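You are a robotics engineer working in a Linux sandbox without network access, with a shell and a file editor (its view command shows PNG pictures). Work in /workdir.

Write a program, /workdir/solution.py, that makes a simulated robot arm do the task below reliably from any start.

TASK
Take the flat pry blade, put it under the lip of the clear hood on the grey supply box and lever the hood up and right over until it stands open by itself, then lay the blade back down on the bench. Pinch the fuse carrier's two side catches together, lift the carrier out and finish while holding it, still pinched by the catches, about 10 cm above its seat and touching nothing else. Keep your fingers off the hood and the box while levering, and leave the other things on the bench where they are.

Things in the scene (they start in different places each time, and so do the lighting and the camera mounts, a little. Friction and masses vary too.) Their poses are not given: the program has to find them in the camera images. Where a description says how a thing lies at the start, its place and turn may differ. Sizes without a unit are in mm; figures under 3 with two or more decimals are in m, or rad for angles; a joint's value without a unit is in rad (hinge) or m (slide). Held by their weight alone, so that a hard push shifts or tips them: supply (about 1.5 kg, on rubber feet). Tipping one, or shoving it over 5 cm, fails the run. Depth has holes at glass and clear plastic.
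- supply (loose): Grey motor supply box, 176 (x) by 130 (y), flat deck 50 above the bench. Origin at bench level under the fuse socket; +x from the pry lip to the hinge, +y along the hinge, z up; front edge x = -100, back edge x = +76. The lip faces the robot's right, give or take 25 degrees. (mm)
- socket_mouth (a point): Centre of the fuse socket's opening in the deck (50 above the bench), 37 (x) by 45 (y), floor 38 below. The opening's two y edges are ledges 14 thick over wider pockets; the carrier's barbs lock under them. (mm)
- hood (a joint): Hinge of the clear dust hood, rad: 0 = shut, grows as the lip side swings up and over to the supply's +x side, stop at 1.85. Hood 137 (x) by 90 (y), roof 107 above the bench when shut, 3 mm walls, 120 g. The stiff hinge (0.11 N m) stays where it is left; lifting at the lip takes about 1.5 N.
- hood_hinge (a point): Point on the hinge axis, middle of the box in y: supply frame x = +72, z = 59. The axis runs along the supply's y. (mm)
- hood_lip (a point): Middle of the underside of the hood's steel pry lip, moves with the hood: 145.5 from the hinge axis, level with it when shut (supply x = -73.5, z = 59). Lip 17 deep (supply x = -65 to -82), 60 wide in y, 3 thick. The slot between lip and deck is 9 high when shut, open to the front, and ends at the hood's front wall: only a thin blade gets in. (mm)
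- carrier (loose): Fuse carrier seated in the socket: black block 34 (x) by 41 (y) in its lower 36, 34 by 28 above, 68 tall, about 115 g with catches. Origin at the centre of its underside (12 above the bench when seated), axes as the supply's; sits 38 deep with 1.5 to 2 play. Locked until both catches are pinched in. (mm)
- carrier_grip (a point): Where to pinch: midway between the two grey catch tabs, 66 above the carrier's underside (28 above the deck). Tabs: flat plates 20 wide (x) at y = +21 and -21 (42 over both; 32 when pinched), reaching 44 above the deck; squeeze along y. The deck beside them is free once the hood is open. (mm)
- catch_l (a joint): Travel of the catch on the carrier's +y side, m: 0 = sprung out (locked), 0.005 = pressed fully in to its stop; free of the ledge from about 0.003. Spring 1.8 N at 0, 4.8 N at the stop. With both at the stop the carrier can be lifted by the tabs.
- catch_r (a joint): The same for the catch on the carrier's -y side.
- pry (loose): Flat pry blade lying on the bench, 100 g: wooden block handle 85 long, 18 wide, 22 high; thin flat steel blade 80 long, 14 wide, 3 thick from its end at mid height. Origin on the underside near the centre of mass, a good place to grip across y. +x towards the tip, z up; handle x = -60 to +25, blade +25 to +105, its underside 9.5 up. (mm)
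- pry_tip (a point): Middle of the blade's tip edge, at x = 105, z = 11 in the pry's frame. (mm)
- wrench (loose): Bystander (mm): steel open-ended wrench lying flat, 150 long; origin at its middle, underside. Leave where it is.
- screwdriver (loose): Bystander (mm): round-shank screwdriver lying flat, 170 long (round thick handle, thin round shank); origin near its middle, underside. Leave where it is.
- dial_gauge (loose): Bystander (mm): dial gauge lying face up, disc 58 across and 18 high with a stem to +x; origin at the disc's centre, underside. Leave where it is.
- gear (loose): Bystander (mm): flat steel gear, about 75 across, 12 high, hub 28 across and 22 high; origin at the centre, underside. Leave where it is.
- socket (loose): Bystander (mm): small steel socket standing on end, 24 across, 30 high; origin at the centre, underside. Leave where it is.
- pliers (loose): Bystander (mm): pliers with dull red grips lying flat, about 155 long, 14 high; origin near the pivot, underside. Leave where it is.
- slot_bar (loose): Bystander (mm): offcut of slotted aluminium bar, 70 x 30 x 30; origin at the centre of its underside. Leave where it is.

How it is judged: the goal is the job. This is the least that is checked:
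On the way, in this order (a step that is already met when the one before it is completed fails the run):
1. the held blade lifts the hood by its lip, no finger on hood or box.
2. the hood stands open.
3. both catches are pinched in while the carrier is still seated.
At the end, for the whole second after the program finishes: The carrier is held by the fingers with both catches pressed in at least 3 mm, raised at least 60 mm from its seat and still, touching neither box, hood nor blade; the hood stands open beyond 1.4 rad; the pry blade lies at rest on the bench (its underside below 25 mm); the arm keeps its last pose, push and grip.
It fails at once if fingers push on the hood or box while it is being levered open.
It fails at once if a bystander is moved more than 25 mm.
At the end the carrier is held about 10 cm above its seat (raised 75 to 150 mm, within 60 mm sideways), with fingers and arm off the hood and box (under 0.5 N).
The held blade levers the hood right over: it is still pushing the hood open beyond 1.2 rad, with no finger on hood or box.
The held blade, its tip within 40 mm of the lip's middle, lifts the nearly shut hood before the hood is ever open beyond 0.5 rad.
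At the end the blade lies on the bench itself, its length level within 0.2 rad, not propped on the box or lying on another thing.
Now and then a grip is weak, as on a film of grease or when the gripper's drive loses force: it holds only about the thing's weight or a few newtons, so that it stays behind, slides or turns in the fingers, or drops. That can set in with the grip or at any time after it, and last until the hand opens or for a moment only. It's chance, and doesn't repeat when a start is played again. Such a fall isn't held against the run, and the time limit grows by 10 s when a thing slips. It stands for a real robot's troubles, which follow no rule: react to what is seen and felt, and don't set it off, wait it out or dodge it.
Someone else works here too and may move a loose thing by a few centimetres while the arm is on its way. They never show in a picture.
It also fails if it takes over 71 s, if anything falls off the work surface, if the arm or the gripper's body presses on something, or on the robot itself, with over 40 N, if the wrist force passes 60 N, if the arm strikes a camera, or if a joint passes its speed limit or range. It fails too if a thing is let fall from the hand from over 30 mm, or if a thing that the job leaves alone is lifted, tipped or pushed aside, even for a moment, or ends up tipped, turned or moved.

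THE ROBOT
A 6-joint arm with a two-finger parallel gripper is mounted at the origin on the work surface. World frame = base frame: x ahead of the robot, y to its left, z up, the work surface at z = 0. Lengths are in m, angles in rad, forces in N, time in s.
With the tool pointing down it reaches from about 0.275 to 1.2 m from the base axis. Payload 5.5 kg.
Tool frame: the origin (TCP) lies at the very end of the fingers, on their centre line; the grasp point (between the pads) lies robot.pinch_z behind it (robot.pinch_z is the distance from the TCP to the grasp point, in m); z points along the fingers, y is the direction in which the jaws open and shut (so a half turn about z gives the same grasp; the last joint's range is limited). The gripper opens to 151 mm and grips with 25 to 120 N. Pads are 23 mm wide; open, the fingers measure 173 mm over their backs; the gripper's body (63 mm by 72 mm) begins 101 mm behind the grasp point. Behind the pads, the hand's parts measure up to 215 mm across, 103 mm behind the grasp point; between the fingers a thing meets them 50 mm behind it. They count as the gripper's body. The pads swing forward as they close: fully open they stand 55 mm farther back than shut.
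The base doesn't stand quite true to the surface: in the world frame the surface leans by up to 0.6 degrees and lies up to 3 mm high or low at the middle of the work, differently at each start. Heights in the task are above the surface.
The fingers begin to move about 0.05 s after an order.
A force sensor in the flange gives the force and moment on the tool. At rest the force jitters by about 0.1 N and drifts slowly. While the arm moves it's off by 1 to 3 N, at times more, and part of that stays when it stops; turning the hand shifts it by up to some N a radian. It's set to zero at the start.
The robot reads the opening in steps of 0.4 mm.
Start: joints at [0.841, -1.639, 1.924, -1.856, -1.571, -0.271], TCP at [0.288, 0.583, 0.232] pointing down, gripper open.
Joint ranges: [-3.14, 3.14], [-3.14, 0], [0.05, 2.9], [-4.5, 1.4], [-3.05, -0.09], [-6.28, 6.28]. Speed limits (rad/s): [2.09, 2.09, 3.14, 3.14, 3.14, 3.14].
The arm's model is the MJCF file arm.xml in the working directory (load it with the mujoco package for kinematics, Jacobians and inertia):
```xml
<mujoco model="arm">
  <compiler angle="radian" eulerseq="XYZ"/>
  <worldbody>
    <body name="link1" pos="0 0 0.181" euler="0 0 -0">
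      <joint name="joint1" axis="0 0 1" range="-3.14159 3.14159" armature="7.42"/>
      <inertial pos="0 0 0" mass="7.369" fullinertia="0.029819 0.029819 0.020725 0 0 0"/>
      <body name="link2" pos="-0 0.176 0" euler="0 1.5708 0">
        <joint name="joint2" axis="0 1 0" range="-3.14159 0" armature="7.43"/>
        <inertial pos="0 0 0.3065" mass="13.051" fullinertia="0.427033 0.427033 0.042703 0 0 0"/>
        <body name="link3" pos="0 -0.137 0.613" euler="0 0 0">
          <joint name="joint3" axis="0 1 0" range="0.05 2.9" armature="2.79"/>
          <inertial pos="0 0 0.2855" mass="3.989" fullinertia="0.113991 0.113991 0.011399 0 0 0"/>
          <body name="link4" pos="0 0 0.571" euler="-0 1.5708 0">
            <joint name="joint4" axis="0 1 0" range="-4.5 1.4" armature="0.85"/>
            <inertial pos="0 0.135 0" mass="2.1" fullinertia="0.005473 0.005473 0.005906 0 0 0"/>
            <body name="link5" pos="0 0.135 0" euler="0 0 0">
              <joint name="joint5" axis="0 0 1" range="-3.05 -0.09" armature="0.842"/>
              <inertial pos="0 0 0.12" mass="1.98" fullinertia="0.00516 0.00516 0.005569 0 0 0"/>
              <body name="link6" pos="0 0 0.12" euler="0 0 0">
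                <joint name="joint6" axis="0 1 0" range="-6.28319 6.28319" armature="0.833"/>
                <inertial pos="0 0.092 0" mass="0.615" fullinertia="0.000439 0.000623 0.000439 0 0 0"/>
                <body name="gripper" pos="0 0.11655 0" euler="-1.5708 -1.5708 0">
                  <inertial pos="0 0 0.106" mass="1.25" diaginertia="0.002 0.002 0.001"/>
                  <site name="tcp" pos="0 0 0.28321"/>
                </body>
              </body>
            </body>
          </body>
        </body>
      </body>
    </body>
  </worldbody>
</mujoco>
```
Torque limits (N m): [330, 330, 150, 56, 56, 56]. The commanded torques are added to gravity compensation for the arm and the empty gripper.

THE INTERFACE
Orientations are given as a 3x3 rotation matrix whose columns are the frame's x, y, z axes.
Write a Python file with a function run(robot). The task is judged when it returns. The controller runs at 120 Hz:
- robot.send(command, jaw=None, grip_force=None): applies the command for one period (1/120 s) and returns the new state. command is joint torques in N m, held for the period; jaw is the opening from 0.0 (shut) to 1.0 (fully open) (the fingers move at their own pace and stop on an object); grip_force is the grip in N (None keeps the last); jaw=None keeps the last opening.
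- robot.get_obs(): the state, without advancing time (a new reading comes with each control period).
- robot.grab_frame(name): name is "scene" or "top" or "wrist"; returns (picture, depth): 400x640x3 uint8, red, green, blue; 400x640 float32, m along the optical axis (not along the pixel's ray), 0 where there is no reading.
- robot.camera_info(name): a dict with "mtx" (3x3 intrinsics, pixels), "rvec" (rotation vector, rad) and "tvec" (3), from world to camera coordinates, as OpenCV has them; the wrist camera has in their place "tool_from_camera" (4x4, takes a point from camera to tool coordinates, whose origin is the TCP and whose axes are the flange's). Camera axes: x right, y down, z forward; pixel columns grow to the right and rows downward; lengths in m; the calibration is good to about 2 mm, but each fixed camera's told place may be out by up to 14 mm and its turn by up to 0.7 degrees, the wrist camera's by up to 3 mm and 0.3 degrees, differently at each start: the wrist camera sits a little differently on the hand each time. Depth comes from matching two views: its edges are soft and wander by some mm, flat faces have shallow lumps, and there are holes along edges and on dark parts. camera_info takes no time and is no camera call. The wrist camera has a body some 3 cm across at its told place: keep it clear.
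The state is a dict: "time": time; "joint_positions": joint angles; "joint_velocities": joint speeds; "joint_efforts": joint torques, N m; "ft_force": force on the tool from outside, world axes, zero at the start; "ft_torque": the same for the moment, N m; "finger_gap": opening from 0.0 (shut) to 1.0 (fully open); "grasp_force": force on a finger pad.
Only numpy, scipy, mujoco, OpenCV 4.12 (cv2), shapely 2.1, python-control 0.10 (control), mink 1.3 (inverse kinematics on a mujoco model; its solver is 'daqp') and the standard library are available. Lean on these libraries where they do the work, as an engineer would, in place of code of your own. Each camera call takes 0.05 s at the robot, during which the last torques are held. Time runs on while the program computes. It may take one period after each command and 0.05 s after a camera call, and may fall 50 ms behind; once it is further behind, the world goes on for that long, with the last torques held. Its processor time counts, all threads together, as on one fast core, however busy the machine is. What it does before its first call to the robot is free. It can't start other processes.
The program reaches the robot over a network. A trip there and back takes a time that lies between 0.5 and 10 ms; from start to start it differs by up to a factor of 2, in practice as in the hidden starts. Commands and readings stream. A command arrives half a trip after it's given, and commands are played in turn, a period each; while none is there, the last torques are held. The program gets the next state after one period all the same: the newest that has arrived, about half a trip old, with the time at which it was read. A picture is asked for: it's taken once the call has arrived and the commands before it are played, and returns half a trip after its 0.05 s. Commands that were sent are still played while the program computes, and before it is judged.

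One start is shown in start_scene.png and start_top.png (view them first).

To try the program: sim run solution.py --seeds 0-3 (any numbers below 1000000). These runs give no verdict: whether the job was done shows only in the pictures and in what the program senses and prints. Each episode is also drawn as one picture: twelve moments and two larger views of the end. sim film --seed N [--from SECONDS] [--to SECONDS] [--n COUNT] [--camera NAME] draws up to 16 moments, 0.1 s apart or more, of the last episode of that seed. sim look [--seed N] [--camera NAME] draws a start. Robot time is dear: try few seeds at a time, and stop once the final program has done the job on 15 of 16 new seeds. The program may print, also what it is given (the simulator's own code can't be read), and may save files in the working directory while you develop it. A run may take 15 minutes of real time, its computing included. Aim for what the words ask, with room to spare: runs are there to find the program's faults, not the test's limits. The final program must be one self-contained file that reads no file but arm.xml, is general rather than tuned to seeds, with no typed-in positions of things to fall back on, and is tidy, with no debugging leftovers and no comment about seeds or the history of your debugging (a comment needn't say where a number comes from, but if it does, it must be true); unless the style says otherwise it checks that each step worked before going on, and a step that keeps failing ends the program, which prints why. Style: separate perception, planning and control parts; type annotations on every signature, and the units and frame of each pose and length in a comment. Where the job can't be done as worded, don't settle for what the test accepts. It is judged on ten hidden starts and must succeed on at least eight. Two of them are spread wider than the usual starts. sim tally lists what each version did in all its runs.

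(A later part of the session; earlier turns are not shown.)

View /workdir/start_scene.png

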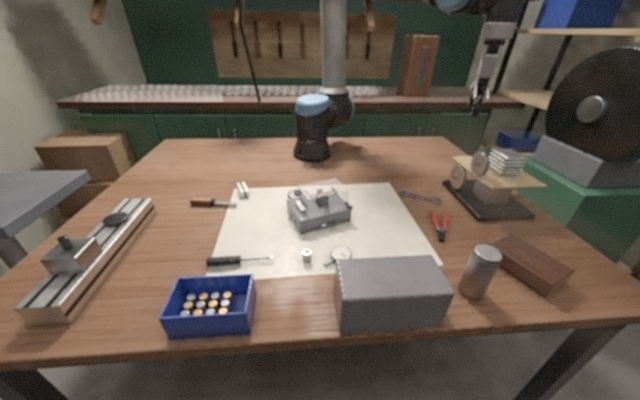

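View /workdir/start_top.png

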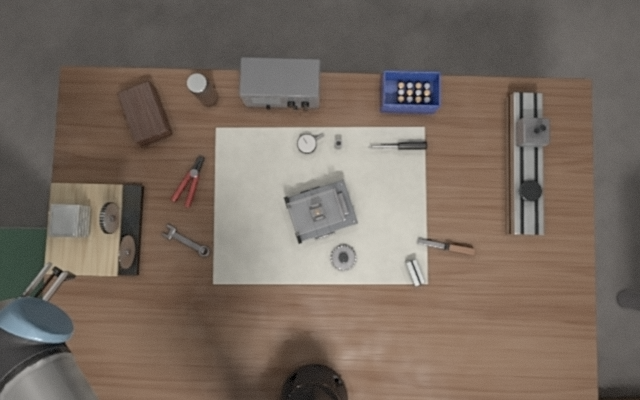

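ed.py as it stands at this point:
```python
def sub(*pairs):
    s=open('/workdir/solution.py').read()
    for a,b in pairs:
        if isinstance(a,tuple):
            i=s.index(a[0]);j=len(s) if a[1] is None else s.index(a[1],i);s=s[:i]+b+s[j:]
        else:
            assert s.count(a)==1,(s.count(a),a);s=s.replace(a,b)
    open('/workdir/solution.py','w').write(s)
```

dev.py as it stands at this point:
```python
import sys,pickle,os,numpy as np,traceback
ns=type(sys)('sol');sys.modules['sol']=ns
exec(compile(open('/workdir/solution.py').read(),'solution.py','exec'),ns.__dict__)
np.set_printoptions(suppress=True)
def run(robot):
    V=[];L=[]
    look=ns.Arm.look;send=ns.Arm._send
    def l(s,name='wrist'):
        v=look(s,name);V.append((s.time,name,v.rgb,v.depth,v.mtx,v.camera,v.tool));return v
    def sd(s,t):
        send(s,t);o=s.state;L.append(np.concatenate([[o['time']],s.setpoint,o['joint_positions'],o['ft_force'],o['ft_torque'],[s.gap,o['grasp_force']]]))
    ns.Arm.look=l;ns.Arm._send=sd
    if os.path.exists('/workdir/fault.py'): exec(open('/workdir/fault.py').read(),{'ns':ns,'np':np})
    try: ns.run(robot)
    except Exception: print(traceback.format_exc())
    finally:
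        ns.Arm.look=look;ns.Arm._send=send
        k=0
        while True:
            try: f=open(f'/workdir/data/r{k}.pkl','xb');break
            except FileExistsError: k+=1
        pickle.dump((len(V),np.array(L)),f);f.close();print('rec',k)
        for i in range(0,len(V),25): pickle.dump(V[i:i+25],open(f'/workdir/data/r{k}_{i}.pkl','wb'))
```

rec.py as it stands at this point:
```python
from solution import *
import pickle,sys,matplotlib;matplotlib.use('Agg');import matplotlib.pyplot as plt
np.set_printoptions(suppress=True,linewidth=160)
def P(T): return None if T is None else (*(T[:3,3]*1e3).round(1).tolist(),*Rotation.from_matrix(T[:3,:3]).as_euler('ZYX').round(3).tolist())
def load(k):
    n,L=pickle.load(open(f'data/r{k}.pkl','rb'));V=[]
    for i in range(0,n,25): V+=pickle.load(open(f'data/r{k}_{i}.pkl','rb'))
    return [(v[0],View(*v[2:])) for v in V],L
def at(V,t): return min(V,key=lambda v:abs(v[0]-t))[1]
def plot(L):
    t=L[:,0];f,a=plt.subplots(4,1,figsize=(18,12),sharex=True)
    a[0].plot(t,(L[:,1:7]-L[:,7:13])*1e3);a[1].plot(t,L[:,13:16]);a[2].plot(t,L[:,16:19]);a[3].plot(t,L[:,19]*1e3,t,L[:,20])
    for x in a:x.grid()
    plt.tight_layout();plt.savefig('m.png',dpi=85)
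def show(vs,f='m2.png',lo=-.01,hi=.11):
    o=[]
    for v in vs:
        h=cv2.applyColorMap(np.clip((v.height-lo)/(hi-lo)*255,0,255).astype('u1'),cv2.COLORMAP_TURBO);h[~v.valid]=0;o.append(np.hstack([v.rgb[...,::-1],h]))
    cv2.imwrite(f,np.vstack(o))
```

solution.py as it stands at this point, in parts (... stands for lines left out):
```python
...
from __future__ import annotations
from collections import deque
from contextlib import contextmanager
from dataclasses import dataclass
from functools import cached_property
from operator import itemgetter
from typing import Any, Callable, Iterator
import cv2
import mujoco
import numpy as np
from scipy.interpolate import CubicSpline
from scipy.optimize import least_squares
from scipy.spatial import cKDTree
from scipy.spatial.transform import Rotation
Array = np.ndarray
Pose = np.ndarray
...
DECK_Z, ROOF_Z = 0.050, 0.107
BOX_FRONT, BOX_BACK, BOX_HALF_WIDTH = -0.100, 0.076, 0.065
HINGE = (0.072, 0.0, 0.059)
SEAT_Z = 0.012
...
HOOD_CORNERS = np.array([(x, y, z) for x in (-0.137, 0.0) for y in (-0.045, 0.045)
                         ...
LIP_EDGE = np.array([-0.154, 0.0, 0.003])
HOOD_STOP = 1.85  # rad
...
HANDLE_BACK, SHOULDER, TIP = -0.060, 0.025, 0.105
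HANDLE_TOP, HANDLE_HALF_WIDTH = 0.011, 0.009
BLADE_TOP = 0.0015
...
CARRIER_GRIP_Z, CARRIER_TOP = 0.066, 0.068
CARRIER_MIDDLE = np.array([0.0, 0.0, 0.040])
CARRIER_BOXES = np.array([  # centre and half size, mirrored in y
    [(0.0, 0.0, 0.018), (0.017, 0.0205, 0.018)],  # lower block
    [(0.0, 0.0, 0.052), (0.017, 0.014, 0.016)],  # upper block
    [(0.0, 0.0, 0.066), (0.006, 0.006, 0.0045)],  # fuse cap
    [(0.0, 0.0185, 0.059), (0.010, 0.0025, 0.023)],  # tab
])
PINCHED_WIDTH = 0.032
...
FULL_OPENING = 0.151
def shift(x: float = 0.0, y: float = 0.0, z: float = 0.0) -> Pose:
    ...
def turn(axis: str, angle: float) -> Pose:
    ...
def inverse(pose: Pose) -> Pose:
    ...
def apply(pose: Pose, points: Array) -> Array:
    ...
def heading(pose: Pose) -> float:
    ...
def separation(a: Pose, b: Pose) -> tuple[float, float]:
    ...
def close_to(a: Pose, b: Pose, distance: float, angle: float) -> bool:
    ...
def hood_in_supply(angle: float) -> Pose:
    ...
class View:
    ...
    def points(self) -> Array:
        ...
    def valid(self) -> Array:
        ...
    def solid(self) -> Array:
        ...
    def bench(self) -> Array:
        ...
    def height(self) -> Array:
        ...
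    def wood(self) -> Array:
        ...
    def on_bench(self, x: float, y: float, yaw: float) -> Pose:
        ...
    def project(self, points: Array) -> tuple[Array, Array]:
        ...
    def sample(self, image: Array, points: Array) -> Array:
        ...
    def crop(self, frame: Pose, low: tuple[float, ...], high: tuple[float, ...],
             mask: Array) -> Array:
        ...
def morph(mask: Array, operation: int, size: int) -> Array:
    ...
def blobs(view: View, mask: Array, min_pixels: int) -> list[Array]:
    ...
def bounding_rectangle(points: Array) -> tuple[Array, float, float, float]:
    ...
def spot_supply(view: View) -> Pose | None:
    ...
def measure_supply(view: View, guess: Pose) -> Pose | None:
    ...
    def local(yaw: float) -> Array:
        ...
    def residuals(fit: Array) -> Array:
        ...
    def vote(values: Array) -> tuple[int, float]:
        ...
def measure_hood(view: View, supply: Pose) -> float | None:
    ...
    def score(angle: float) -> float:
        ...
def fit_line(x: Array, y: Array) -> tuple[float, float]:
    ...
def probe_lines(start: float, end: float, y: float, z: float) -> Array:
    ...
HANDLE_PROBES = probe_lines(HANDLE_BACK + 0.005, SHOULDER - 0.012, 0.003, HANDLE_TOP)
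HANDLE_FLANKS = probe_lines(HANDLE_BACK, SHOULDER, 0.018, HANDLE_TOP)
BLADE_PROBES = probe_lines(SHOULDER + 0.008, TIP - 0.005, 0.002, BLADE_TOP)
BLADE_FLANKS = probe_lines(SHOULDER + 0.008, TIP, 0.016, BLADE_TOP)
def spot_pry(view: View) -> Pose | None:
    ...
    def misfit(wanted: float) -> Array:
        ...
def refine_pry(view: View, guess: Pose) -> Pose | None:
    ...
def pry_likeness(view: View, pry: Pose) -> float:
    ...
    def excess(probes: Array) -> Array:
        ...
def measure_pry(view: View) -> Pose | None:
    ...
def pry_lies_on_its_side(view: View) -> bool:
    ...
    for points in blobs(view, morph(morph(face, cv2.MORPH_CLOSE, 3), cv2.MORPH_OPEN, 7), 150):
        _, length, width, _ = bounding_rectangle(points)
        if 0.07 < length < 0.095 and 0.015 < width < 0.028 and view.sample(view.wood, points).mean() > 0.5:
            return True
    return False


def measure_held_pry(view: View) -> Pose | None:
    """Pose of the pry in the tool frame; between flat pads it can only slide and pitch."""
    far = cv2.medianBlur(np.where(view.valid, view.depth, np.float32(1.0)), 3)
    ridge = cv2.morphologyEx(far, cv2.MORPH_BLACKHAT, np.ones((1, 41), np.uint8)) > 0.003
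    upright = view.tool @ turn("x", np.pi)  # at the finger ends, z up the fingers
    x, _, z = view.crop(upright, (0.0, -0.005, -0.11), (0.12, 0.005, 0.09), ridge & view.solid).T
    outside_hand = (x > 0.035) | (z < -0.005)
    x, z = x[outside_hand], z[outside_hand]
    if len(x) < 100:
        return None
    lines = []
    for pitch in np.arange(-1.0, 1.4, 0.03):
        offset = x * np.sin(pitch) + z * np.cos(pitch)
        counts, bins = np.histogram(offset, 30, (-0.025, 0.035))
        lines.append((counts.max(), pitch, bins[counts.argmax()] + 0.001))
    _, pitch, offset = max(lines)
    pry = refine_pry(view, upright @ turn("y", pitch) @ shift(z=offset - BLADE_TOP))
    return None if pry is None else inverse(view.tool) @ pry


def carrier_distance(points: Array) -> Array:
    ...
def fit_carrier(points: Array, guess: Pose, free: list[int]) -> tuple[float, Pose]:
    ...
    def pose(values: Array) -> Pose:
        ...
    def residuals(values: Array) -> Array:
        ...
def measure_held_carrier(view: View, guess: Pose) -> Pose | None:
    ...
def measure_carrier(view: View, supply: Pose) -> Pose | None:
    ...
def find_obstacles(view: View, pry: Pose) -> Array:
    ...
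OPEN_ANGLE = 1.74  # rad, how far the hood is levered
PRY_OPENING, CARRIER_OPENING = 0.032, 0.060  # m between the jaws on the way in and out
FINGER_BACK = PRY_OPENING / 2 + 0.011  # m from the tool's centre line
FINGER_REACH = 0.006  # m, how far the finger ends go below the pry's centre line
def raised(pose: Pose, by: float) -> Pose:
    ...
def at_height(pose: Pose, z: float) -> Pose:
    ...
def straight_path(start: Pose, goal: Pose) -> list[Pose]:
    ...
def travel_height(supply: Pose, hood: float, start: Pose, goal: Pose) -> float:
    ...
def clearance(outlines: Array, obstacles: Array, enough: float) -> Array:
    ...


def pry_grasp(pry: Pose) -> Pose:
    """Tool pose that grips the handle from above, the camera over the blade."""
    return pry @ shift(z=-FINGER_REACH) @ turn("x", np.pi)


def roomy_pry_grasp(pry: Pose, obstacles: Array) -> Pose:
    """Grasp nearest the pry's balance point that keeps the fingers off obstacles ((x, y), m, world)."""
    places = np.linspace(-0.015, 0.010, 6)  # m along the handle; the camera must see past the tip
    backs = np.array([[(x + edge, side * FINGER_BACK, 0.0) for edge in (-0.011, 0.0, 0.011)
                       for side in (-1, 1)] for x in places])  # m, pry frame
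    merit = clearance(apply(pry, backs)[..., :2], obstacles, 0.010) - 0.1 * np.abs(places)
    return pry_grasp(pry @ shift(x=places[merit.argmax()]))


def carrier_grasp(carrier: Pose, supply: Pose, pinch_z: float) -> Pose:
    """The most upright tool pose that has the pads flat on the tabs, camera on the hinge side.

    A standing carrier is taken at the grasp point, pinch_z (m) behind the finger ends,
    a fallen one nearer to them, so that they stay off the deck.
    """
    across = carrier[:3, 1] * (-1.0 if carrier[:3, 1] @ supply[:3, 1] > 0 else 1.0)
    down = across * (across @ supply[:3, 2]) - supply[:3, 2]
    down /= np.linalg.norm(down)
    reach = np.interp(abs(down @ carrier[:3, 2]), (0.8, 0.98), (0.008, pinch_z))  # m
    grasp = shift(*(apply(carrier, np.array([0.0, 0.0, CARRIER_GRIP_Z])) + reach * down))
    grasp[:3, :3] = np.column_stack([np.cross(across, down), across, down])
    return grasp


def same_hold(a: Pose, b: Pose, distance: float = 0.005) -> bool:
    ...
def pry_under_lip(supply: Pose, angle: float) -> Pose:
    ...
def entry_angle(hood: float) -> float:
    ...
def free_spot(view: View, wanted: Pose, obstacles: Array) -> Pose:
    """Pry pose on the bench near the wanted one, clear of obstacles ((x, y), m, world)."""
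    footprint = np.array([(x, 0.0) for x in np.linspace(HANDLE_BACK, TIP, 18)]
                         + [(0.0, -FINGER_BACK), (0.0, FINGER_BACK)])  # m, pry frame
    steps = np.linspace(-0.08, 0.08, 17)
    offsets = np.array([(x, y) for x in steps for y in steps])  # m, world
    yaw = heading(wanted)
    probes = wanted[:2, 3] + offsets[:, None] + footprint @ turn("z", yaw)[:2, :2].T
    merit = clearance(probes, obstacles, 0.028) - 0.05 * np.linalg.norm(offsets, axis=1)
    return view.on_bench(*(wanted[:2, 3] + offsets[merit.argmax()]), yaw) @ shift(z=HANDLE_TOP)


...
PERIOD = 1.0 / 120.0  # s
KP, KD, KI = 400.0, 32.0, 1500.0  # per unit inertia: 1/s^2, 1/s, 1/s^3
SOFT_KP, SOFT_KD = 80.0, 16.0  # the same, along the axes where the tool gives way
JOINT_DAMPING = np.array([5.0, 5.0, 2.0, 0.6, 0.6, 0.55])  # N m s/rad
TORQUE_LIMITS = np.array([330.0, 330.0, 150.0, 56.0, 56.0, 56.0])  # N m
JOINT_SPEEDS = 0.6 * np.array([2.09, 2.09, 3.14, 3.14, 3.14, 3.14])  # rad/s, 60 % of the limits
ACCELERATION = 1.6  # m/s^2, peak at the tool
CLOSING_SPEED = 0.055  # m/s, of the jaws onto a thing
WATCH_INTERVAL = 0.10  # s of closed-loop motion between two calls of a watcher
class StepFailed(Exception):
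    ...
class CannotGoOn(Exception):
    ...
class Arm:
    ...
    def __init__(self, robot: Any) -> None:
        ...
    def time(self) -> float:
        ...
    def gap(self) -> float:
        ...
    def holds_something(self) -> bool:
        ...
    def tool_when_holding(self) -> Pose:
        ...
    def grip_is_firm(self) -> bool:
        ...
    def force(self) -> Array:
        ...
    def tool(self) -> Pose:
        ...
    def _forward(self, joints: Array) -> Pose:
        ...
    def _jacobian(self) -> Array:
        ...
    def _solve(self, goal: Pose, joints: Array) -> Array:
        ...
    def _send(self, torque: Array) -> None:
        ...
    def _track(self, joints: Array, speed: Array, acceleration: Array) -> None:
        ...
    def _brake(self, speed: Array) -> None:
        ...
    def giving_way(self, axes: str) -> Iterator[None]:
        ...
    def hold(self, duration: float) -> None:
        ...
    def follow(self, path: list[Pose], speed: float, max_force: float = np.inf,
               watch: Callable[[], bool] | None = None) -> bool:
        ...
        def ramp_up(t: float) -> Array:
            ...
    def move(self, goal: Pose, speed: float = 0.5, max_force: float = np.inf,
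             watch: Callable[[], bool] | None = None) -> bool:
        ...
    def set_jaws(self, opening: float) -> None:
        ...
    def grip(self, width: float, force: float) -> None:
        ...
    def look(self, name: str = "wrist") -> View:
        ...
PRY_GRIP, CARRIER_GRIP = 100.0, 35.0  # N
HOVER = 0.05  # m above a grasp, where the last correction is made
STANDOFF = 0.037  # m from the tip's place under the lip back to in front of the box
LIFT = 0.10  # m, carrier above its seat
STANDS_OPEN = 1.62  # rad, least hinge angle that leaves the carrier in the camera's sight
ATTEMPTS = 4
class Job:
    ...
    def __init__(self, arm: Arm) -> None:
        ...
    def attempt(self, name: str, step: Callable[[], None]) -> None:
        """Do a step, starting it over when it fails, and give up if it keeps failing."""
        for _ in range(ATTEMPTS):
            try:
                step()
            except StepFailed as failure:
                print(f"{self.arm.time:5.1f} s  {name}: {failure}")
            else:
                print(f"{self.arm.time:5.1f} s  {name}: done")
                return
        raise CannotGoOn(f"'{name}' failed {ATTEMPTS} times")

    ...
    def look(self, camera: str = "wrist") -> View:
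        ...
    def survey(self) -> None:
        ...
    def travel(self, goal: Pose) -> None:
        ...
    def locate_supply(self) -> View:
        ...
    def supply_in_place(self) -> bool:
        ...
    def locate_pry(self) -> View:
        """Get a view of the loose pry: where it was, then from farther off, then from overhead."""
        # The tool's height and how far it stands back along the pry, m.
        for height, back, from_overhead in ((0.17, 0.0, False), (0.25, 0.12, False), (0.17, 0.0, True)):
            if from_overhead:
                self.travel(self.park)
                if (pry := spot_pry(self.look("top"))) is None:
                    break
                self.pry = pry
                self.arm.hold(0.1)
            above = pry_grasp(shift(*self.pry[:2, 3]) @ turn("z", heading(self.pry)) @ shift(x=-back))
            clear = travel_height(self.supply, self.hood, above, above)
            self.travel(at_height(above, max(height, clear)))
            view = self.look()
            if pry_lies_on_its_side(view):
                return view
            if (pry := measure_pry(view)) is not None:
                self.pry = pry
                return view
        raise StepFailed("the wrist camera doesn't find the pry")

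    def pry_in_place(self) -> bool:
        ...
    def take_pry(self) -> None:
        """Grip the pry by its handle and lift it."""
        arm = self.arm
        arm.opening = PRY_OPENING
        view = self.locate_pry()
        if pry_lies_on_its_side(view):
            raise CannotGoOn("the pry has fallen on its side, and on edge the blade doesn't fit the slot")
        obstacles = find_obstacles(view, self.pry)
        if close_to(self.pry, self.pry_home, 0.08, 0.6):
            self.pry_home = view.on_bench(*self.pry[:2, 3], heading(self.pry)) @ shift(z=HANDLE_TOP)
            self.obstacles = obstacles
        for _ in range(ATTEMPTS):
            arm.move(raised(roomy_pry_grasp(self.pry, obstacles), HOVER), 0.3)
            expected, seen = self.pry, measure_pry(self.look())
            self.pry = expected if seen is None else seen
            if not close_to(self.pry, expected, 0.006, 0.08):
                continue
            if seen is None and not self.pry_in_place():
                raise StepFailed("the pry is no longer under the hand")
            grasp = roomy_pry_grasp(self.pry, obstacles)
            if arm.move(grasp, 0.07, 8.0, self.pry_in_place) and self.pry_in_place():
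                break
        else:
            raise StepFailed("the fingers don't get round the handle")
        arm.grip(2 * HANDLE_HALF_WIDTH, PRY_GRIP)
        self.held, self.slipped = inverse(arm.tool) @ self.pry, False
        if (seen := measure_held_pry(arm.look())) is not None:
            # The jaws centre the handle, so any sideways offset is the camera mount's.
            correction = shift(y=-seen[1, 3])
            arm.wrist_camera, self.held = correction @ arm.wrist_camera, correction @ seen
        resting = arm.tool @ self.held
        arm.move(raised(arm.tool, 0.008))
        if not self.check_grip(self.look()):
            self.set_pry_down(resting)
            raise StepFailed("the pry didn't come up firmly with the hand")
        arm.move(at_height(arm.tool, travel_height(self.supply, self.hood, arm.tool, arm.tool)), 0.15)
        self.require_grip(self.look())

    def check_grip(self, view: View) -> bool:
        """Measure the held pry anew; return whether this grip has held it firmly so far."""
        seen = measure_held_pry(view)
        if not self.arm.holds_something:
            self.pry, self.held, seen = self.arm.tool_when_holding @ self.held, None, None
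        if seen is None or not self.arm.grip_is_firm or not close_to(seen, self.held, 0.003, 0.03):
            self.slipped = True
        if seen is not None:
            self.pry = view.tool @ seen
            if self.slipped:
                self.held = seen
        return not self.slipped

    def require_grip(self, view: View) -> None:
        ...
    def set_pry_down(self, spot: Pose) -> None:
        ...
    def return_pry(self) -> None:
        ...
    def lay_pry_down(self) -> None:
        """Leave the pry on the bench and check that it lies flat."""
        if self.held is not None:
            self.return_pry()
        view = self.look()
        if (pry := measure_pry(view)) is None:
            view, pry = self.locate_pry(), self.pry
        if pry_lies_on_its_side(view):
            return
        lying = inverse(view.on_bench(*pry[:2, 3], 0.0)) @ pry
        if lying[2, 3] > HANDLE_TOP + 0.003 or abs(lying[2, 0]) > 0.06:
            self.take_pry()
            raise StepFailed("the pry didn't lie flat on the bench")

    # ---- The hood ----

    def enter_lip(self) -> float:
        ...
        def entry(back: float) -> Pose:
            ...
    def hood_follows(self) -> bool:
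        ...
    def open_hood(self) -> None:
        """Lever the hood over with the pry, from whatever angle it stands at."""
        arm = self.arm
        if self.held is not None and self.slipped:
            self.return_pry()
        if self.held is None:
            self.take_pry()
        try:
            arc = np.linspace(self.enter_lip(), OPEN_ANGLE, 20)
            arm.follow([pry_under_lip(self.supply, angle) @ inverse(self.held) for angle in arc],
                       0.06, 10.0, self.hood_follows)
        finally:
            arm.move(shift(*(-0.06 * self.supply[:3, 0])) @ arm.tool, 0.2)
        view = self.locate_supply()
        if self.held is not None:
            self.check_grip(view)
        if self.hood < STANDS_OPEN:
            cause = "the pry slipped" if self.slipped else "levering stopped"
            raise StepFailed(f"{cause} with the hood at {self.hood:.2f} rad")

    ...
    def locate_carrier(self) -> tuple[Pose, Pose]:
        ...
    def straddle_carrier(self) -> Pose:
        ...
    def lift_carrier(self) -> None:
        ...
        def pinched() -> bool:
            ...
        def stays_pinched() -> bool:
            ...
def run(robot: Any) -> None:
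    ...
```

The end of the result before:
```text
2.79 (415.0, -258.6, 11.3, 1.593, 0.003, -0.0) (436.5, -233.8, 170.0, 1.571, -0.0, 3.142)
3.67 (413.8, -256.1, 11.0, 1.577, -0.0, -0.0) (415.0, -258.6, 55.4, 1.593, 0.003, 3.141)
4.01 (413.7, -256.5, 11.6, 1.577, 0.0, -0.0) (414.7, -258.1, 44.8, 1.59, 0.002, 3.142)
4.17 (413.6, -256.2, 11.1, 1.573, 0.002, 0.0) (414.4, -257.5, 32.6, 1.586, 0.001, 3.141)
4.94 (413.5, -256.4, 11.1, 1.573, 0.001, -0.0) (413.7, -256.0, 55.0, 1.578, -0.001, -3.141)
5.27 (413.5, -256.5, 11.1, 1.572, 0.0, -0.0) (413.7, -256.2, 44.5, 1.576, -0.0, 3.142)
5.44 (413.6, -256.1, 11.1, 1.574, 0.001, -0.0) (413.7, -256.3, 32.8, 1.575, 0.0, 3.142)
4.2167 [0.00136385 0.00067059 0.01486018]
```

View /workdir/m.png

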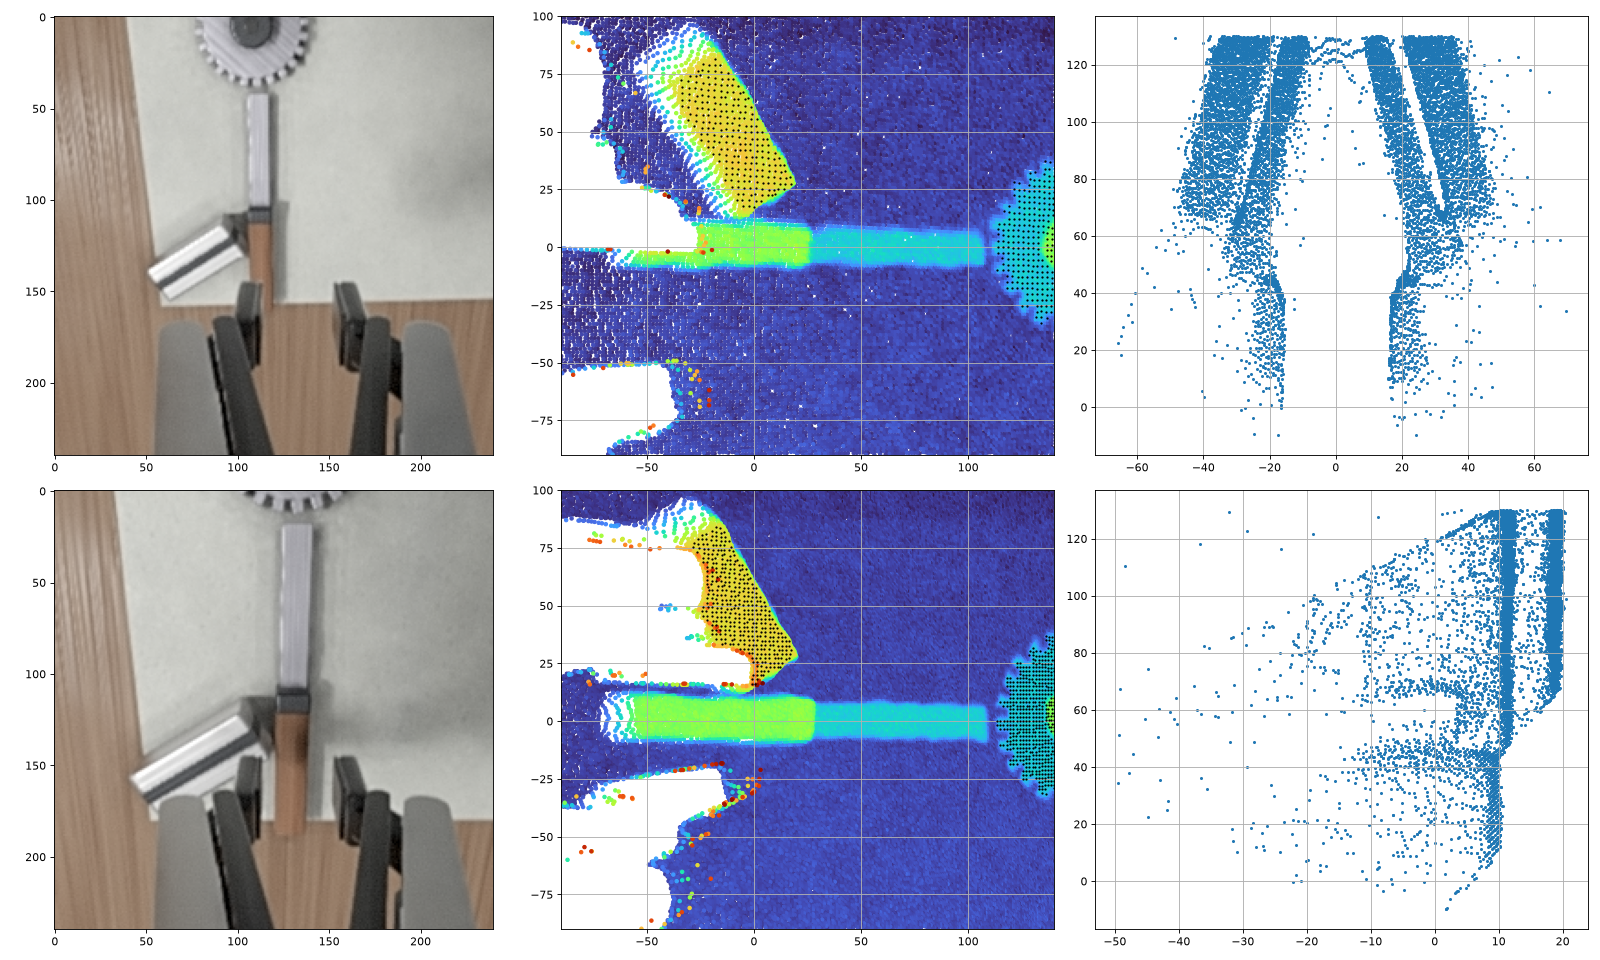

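```bash
cd /workdir; python - <<'E'
from ed import sub
sub((('def roomy_pry_grasp','def carrier_grasp'),'''def roomy_pry_grasp(pry: Pose, obstacles: Array) -> Pose | None:
    """Grasp nearest the pry's balance point that keeps the fingers off obstacles ((x, y), m, world)."""
    places = np.linspace(HANDLE_BACK + 0.005, SHOULDER - 0.005, 16)  # m along the handle
    fingers = np.array([(x, side * y, 0.0) for x in np.linspace(-0.012, 0.012, 5)
                        for y in (PRY_OPENING / 2, FINGER_BACK) for side in (-1, 1)])  # m, tool frame
    outlines = np.array([apply(pry @ shift(x=place), fingers)[:, :2] for place in places])
    room = clearance(outlines, obstacles, 0.007)
    best = np.argmax(room - 0.05 * np.abs(places))
    return pry_grasp(pry @ shift(x=places[best])) if room[best] > 0.002 else None


'''),
(('def measure_held_pry','    far = '),'''def measure_held_pry(view: View, guess: Pose) -> Pose | None:
    """Pose of the pry between the pads, where it can only slide and pitch; both in the tool frame."""
'''),
('(0.12, 0.005, 0.09)','(guess[0, 3] + TIP + 0.015, 0.005, 0.09)'),
('shift(z=offset - BLADE_TOP)','shift(guess[0, 3], 0.0, offset - BLADE_TOP)'),
('measure_held_pry(arm.look())','measure_held_pry(arm.look(), self.held)'),
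('seen = measure_held_pry(view)','seen = measure_held_pry(view, self.held)'),
('+ [(0.0, -FINGER_BACK), (0.0, FINGER_BACK)])  # m, pry frame','+ [(x, y) for x in (-0.04, 0.0) for y in (-FINGER_BACK, FINGER_BACK)])'),
('    footprint = np.array','    # The pry and the fingers beside it: m, pry frame.\n    footprint = np.array'),
('((0.17, 0.0, False), (0.25, 0.12, False), (0.17, 0.0, True))','((0.17, 0.03, False), (0.25, 0.13, False), (0.17, 0.03, True))'),
(('''        for _ in range(ATTEMPTS):
            arm.move(raised(roomy''','            expected, seen'),'''
        def grasp() -> Pose:
            if (pose := roomy_pry_grasp(self.pry, obstacles)) is None:
                raise StepFailed("there is no room for the fingers beside the handle")
            return pose

        for _ in range(ATTEMPTS):
            arm.move(raised(grasp(), HOVER), 0.3)
'''),
(('            expected, seen = self.pry',"        else:\n            raise StepFailed(\"the fingers don't get round the handle"),'''            if (seen := measure_pry(self.look())) is not None:
                self.pry = seen
            elif not self.pry_in_place():
                raise StepFailed("the pry is no longer under the hand")
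            if (close_to(arm.tool, raised(grasp(), HOVER), 0.007, 0.08)
                    and arm.move(grasp(), 0.06, 8.0, self.pry_in_place) and self.pry_in_place()):
                break
'''),
('''            self.take_pry()
        try:''','''            self.take_pry()
        if not -0.013 < self.held[0, 3] < 0.019:  # a neighbour forced a grip near the handle's end
            self.return_pry()
            self.take_pry()
        try:'''),
)
E
rm -f data/r*; sim run dev.py --seeds 119 | grep -v -E "survey the bench: done"; python -c "
from rec import *
V,L=load(0);plot(L)"
```

View /workdir/m.png

```bash
cd /workdir; sed -n '/^# Task/,$p' solution.py; awk 'length>110' solution.py; wc -l solution.py
```

```text
seed 119: ran (39.7 s, 0.17 s of it while the program computed)
  peaks (forces smoothed over 0.04 s; joint_speed as a share of its limit): {'wrist_N': 7.88, 'joint_speed': 0.6}; upsets: ['pry was moved 27 mm at 2.1 s']
  printed:
     25.4 s  open the hood: done
     29.9 s  lay the pry down: done
     38.2 s  lift the carrier: done
    rec 0
seed 119 drawn, picture: /workdir/pics/film_61_119.png
1 run
```

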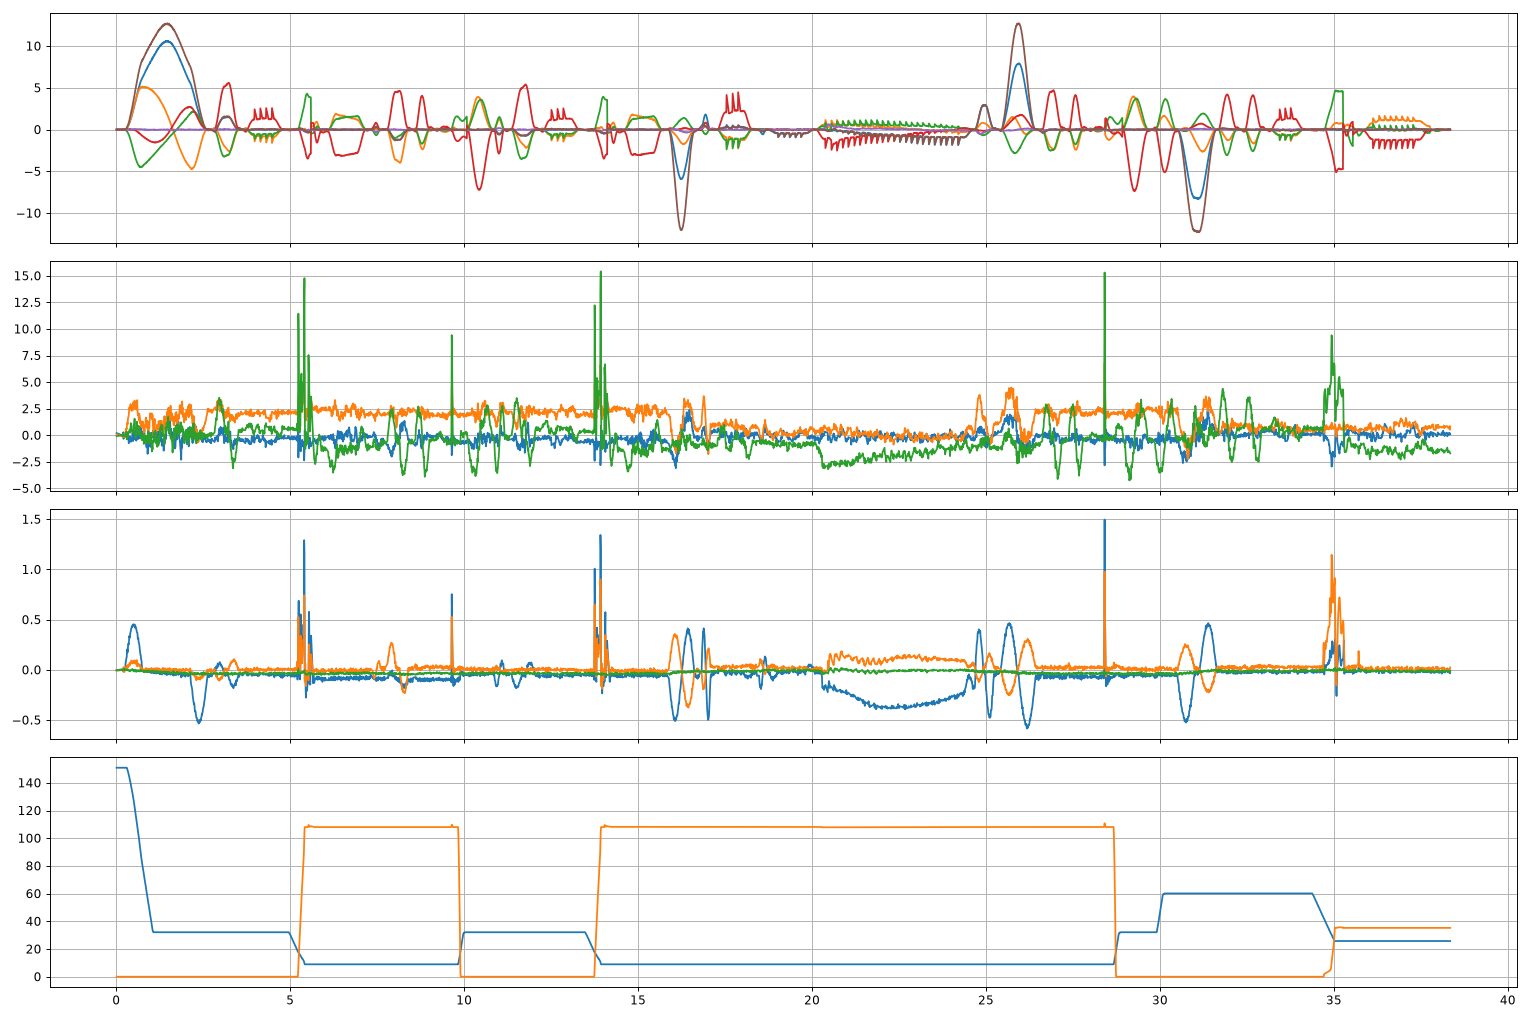

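```text
# Task
# ======================================================================================

PRY_GRIP, CARRIER_GRIP = 100.0, 35.0  # N
HOVER = 0.05  # m above a grasp, where the last correction is made
STANDOFF = 0.037  # m from the tip's place under the lip back to in front of the box
LIFT = 0.10  # m, carrier above its seat
STANDS_OPEN = 1.62  # rad, least hinge angle that leaves the carrier in the camera's sight
ATTEMPTS = 4


class Job:
    """The steps of the task, and what is known of the scene between them."""

    def __init__(self, arm: Arm) -> None:
        self.arm = arm
        self.park = arm.tool  # world; out of the overhead camera's way
        self.supply = np.eye(4)  # world, set by survey()
        self.pry = np.eye(4)  # world, where last seen; set by survey()
        self.pry_home = np.eye(4)  # world, where to lay it; set by survey()
        self.held: Pose | None = None  # the pry in the tool frame while it is held
        self.slipped = False  # whether the pry has moved in the present grip
        self.hood = 0.0  # rad
        self.obstacles = np.empty((0, 2))  # m, world; things round pry_home

    def attempt(self, name: str, step: Callable[[], None]) -> None:
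        """Do a step, starting it over when it fails, and give up if it keeps failing."""
        for _ in range(ATTEMPTS):
            try:
                step()
            except StepFailed as failure:
                print(f"{self.arm.time:5.1f} s  {name}: {failure}")
            else:
                print(f"{self.arm.time:5.1f} s  {name}: done")
                return
        raise CannotGoOn(f"'{name}' failed {ATTEMPTS} times")

    # ---- Looking and getting about ----

    def look(self, camera: str = "wrist") -> View:
        """A view with the arm at rest."""
        self.arm.hold(0.08)
        return self.arm.look(camera)

    def survey(self) -> None:
        """Find the box and the pry roughly, from overhead."""
        view = self.arm.look("top")
        supply, pry = spot_supply(view), spot_pry(view)
        self.arm.hold(0.08)
        if supply is None or pry is None:
            raise StepFailed(f"no {'supply box' if supply is None else 'pry'} seen from overhead")
        self.supply, self.pry, self.pry_home = supply, pry, pry

    def travel(self, goal: Pose) -> None:
        """Take the tool to a pose that is clear of the scene, over the box if need be."""
        arm = self.arm
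        height = travel_height(self.supply, self.hood, arm.tool, goal)
        if self.held is not None:
            ends = apply(arm.tool @ self.held, np.array([(HANDLE_BACK, 0.0, 0.0), (TIP, 0.0, 0.0)]))
            height += max(arm.tool[2, 3] - ends[:, 2].min(), 0.0)
        if arm.tool[2, 3] < height - 0.01:
            arm.move(at_height(arm.tool, height))
        if goal[2, 3] < height - 0.01:
            arm.move(at_height(goal, height))
        arm.move(goal)

    def locate_supply(self) -> View:
        """Measure box and hood from here, or from higher up if the box isn't in full view."""
        for _ in range(3):
            view = self.look()
            supply = measure_supply(view, self.supply)
            hood = None if supply is None else measure_hood(view, supply)
            if hood is not None:
                self.supply, self.hood = supply, hood
                return view
            self.arm.move(raised(self.arm.tool, 0.06))
        raise StepFailed("the wrist camera doesn't find the supply box")

    def supply_in_place(self) -> bool:
        """Watcher: False if the box is seen to have moved."""
        seen = measure_supply(self.arm.look(), self.supply)
        return seen is None or close_to(seen, self.supply, 0.008, 0.08)

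    # ---- The pry ----

    def locate_pry(self) -> View:
        """Get a view of the loose pry: where it was, then from farther off, then from overhead."""
        # The tool's height and how far it stands back along the pry, m.
        for height, back, from_overhead in ((0.17, 0.03, False), (0.25, 0.13, False), (0.17, 0.03, True)):
            if from_overhead:
                self.travel(self.park)
                if (pry := spot_pry(self.look("top"))) is None:
                    break
                self.pry = pry
                self.arm.hold(0.1)
            above = pry_grasp(shift(*self.pry[:2, 3]) @ turn("z", heading(self.pry)) @ shift(x=-back))
            clear = travel_height(self.supply, self.hood, above, above)
            self.travel(at_height(above, max(height, clear)))
            view = self.look()
            if pry_lies_on_its_side(view):
                return view
            if (pry := measure_pry(view)) is not None:
                self.pry = pry
                return view
        raise StepFailed("the wrist camera doesn't find the pry")

    def pry_in_place(self) -> bool:
        """Watcher: whether the pry still lies where it was measured."""
        seen = refine_pry(self.arm.look(), self.pry)
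        return seen is not None and close_to(seen, self.pry, 0.005, 0.08)

    def take_pry(self) -> None:
        """Grip the pry by its handle and lift it."""
        arm = self.arm
        arm.opening = PRY_OPENING
        view = self.locate_pry()
        if pry_lies_on_its_side(view):
            raise CannotGoOn("the pry has fallen on its side, and on edge the blade doesn't fit the slot")
        obstacles = find_obstacles(view, self.pry)
        if close_to(self.pry, self.pry_home, 0.08, 0.6):
            self.pry_home = view.on_bench(*self.pry[:2, 3], heading(self.pry)) @ shift(z=HANDLE_TOP)
            self.obstacles = obstacles

        def grasp() -> Pose:
            if (pose := roomy_pry_grasp(self.pry, obstacles)) is None:
                raise StepFailed("there is no room for the fingers beside the handle")
            return pose

        for _ in range(ATTEMPTS):
            arm.move(raised(grasp(), HOVER), 0.3)
            if (seen := measure_pry(self.look())) is not None:
                self.pry = seen
            elif not self.pry_in_place():
                raise StepFailed("the pry is no longer under the hand")
            if (close_to(arm.tool, raised(grasp(), HOVER), 0.007, 0.08)
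                    and arm.move(grasp(), 0.06, 8.0, self.pry_in_place) and self.pry_in_place()):
                break
        else:
            raise StepFailed("the fingers don't get round the handle")
        arm.grip(2 * HANDLE_HALF_WIDTH, PRY_GRIP)
        self.held, self.slipped = inverse(arm.tool) @ self.pry, False
        if (seen := measure_held_pry(arm.look(), self.held)) is not None:
            # The jaws centre the handle, so any sideways offset is the camera mount's.
            correction = shift(y=-seen[1, 3])
            arm.wrist_camera, self.held = correction @ arm.wrist_camera, correction @ seen
        resting = arm.tool @ self.held
        arm.move(raised(arm.tool, 0.008))
        if not self.check_grip(self.look()):
            self.set_pry_down(resting)
            raise StepFailed("the pry didn't come up firmly with the hand")
        arm.move(at_height(arm.tool, travel_height(self.supply, self.hood, arm.tool, arm.tool)), 0.15)
        self.require_grip(self.look())

    def check_grip(self, view: View) -> bool:
        """Measure the held pry anew; return whether this grip has held it firmly so far."""
        seen = measure_held_pry(view, self.held)
        if not self.arm.holds_something:
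            self.pry, self.held, seen = self.arm.tool_when_holding @ self.held, None, None
        if seen is None or not self.arm.grip_is_firm or not close_to(seen, self.held, 0.003, 0.03):
            self.slipped = True
        if seen is not None:
            self.pry = view.tool @ seen
            if self.slipped:
                self.held = seen
        return not self.slipped

    def require_grip(self, view: View) -> None:
        """Fail the step if the pry has slipped."""
        if not self.check_grip(view):
            raise StepFailed("the pry slipped in the fingers")

    def set_pry_down(self, spot: Pose) -> None:
        """Lower the pry from just above a resting pose, let go and rise."""
        arm = self.arm
        with arm.giving_way("xyz"):
            if self.held is not None:
                arm.move(raised(spot @ inverse(self.held), -0.001), 0.03, 8.0)
            arm.set_jaws(PRY_OPENING)
        self.held, self.pry = None, spot
        arm.move(raised(arm.tool, 0.14))

    def return_pry(self) -> None:
        """Carry the held pry to a free place near where it lay, and let go of it there."""
        arm = self.arm
        self.travel(raised(self.pry_home @ inverse(self.held), 0.13))
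        view = self.look()
        self.check_grip(view)
        spot = free_spot(view, self.pry_home, np.vstack([self.obstacles, find_obstacles(view, self.pry)]))
        for height in (0.05, 0.008):  # m above the bench
            if self.held is None:
                return
            arm.move(raised(spot @ inverse(self.held), height), 0.25)
            self.check_grip(self.look())
        self.set_pry_down(spot)

    def lay_pry_down(self) -> None:
        """Leave the pry on the bench and check that it lies flat."""
        if self.held is not None:
            self.return_pry()
        view = self.look()
        if (pry := measure_pry(view)) is None:
            view, pry = self.locate_pry(), self.pry
        if pry_lies_on_its_side(view):
            return
        lying = inverse(view.on_bench(*pry[:2, 3], 0.0)) @ pry
        if lying[2, 3] > HANDLE_TOP + 0.003 or abs(lying[2, 0]) > 0.06:
            self.take_pry()
            raise StepFailed("the pry didn't lie flat on the bench")

    # ---- The hood ----

    def enter_lip(self) -> float:
        """Slide the blade's tip in under the lip; return its place on the tip's arc (rad)."""
        arm = self.arm

        def entry(back: float) -> Pose:
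            """Tool pose with the tip a length (m) short of its place under the lip."""
            return pry_under_lip(self.supply, entry_angle(self.hood)) @ shift(x=-back) @ inverse(self.held)

        for _ in range(ATTEMPTS):
            self.travel(raised(entry(STANDOFF - 0.015), 0.09))
            expected = self.supply
            self.require_grip(self.locate_supply())
            if not close_to(self.supply, expected, 0.015, 0.1):
                continue
            if not arm.move(entry(STANDOFF), 0.12, 8.0, self.supply_in_place):
                continue
            view = self.look()
            self.require_grip(view)
            seen = measure_supply(view, self.supply)
            if seen is not None and close_to(seen, self.supply, 0.005, 0.05):
                self.supply = seen
                break
        else:
            raise StepFailed("the blade doesn't get lined up with the slot")
        arm.move(entry(STANDOFF - 0.005), 0.04, 5.0)
        if not arm.move(entry(0.0), 0.03, 5.0, self.supply_in_place):
            raise StepFailed("the blade didn't slide in under the lip")
        return entry_angle(self.hood)

    def hood_follows(self) -> bool:
        """Watcher: whether the grip is firm and the hood keeps up with the blade's tip."""
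        view = self.arm.look()
        firm = self.check_grip(view)
        x, _, z = apply(inverse(self.supply) @ self.pry, np.array([TIP, 0.0, BLADE_TOP])) - HINGE
        if (hood := measure_hood(view, self.supply)) is not None:
            self.hood = hood
        return firm and self.hood > np.arctan2(z, -x) - 0.2

    def open_hood(self) -> None:
        """Lever the hood over with the pry, from whatever angle it stands at."""
        arm = self.arm
        if self.held is not None and self.slipped:
            self.return_pry()
        if self.held is None:
            self.take_pry()
        if not -0.013 < self.held[0, 3] < 0.019:  # a neighbour forced a grip near the handle's end
            self.return_pry()
            self.take_pry()
        try:
            arc = np.linspace(self.enter_lip(), OPEN_ANGLE, 20)
            arm.follow([pry_under_lip(self.supply, angle) @ inverse(self.held) for angle in arc],
                       0.06, 10.0, self.hood_follows)
        finally:
            arm.move(shift(*(-0.06 * self.supply[:3, 0])) @ arm.tool, 0.2)
        view = self.locate_supply()
        if self.held is not None:
            self.check_grip(view)
        if self.hood < STANDS_OPEN:
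            cause = "the pry slipped" if self.slipped else "levering stopped"
            raise StepFailed(f"{cause} with the hood at {self.hood:.2f} rad")

    # ---- The carrier ----

    def locate_carrier(self) -> tuple[Pose, Pose]:
        """Measure box and carrier from above; return the carrier's pose and the tool's to pinch it."""
        carrier = measure_carrier(self.locate_supply(), self.supply)
        self.arm.hold(0.05)
        if carrier is None:
            raise StepFailed("the wrist camera doesn't find the carrier on the box")
        if abs(carrier[2, 1]) > 0.7:
            raise CannotGoOn("the carrier lies on a catch, where it can't be pinched")
        return carrier, carrier_grasp(carrier, self.supply, self.arm.robot.pinch_z)

    def straddle_carrier(self) -> Pose:
        """Bring the open fingers down round the catches; return the carrier in the tool frame."""
        arm = self.arm
        arm.opening = CARRIER_OPENING
        for _ in range(ATTEMPTS):
            self.travel(self.supply @ shift(z=0.17) @ turn("x", np.pi))
            _, expected = self.locate_carrier()
            arm.move(expected @ shift(z=-HOVER), 0.3)
            carrier, grasp = self.locate_carrier()
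            if close_to(grasp, expected, 0.005, 0.15) and arm.move(grasp, 0.07, 8.0, self.supply_in_place):
                planned = inverse(grasp) @ carrier
                seen = measure_held_carrier(self.look(), planned)
                if seen is not None and same_hold(seen, planned):
                    return seen
        raise StepFailed("the fingers don't get round the catches")

    def lift_carrier(self) -> None:
        """Pinch the catches and lift the carrier out; put it back if it sticks or slips."""
        arm = self.arm
        held = self.straddle_carrier()  # the carrier in the tool frame
        resting = arm.tool @ held
        arm.grip(PINCHED_WIDTH, CARRIER_GRIP)
        held = inverse(arm.tool) @ resting
        held[1, 3] = 0.0  # the jaws centre it
        with arm.giving_way("xyz"):
            arm.move(arm.tool @ shift(z=-0.004))  # takes the load off its seat
        gripped = measure_held_carrier(self.look(), held)

        def pinched() -> bool:
            """Whether both catches are at their stops and the carrier hasn't moved in the hand."""
            nonlocal held
            if (seen := measure_held_carrier(arm.look(), held)) is None:
                return False
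            held = seen
            return arm.grip_is_firm and PINCHED_WIDTH / 2 < arm.gap < PINCHED_WIDTH and same_hold(held, gripped)

        def stays_pinched() -> bool:
            arm.hold(WATCH_INTERVAL)
            return pinched()

        offset = (self.supply @ shift(z=SEAT_Z + LIFT))[:3, 3] - (arm.tool @ held)[:3, 3]  # m, world
        goal = shift(*offset) @ arm.tool
        if gripped is not None and stays_pinched():
            with arm.giving_way("xy"):
                lifted = arm.move(at_height(arm.tool, goal[2, 3]), 0.06, 12.0, pinched)
            if lifted and not close_to(arm.tool, goal, 0.02, 0.1):
                arm.move(goal, 0.1)
            arrived = held
            if lifted and all(stays_pinched() for _ in range(3)) and same_hold(held, arrived, 0.0015):
                return
        with arm.giving_way("xyz"):
            if arm.holds_something:
                arm.move(resting @ inverse(held), 0.07, 8.0, lambda: arm.holds_something)
            if not arm.holds_something:
                arm.move(raised(arm.tool, 0.02))  # shut fingers may stand between the tabs
            arm.set_jaws(CARRIER_OPENING)
        raise StepFailed("the carrier stuck or slipped in the fingers")


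def run(robot: Any) -> None:
    """Do the task, or print why it had to be given up."""
    cv2.setNumThreads(1)
    job = Job(Arm(robot))
    try:
        job.attempt("survey the bench", job.survey)
        job.attempt("open the hood", job.open_hood)
        job.attempt("lay the pry down", job.lay_pry_down)
        job.attempt("lift the carrier", job.lift_carrier)
    except CannotGoOn as failure:
        print(f"Giving up: {failure}")
    job.arm.hold(0.1)
    x, _, z = view.crop(upright, (0.0, -0.005, -0.11), (guess[0, 3] + TIP + 0.015, 0.005, 0.09), ridge & view.solid).T
            return arm.grip_is_firm and PINCHED_WIDTH / 2 < arm.gap < PINCHED_WIDTH and same_hold(held, gripped)
1205 solution.py
```

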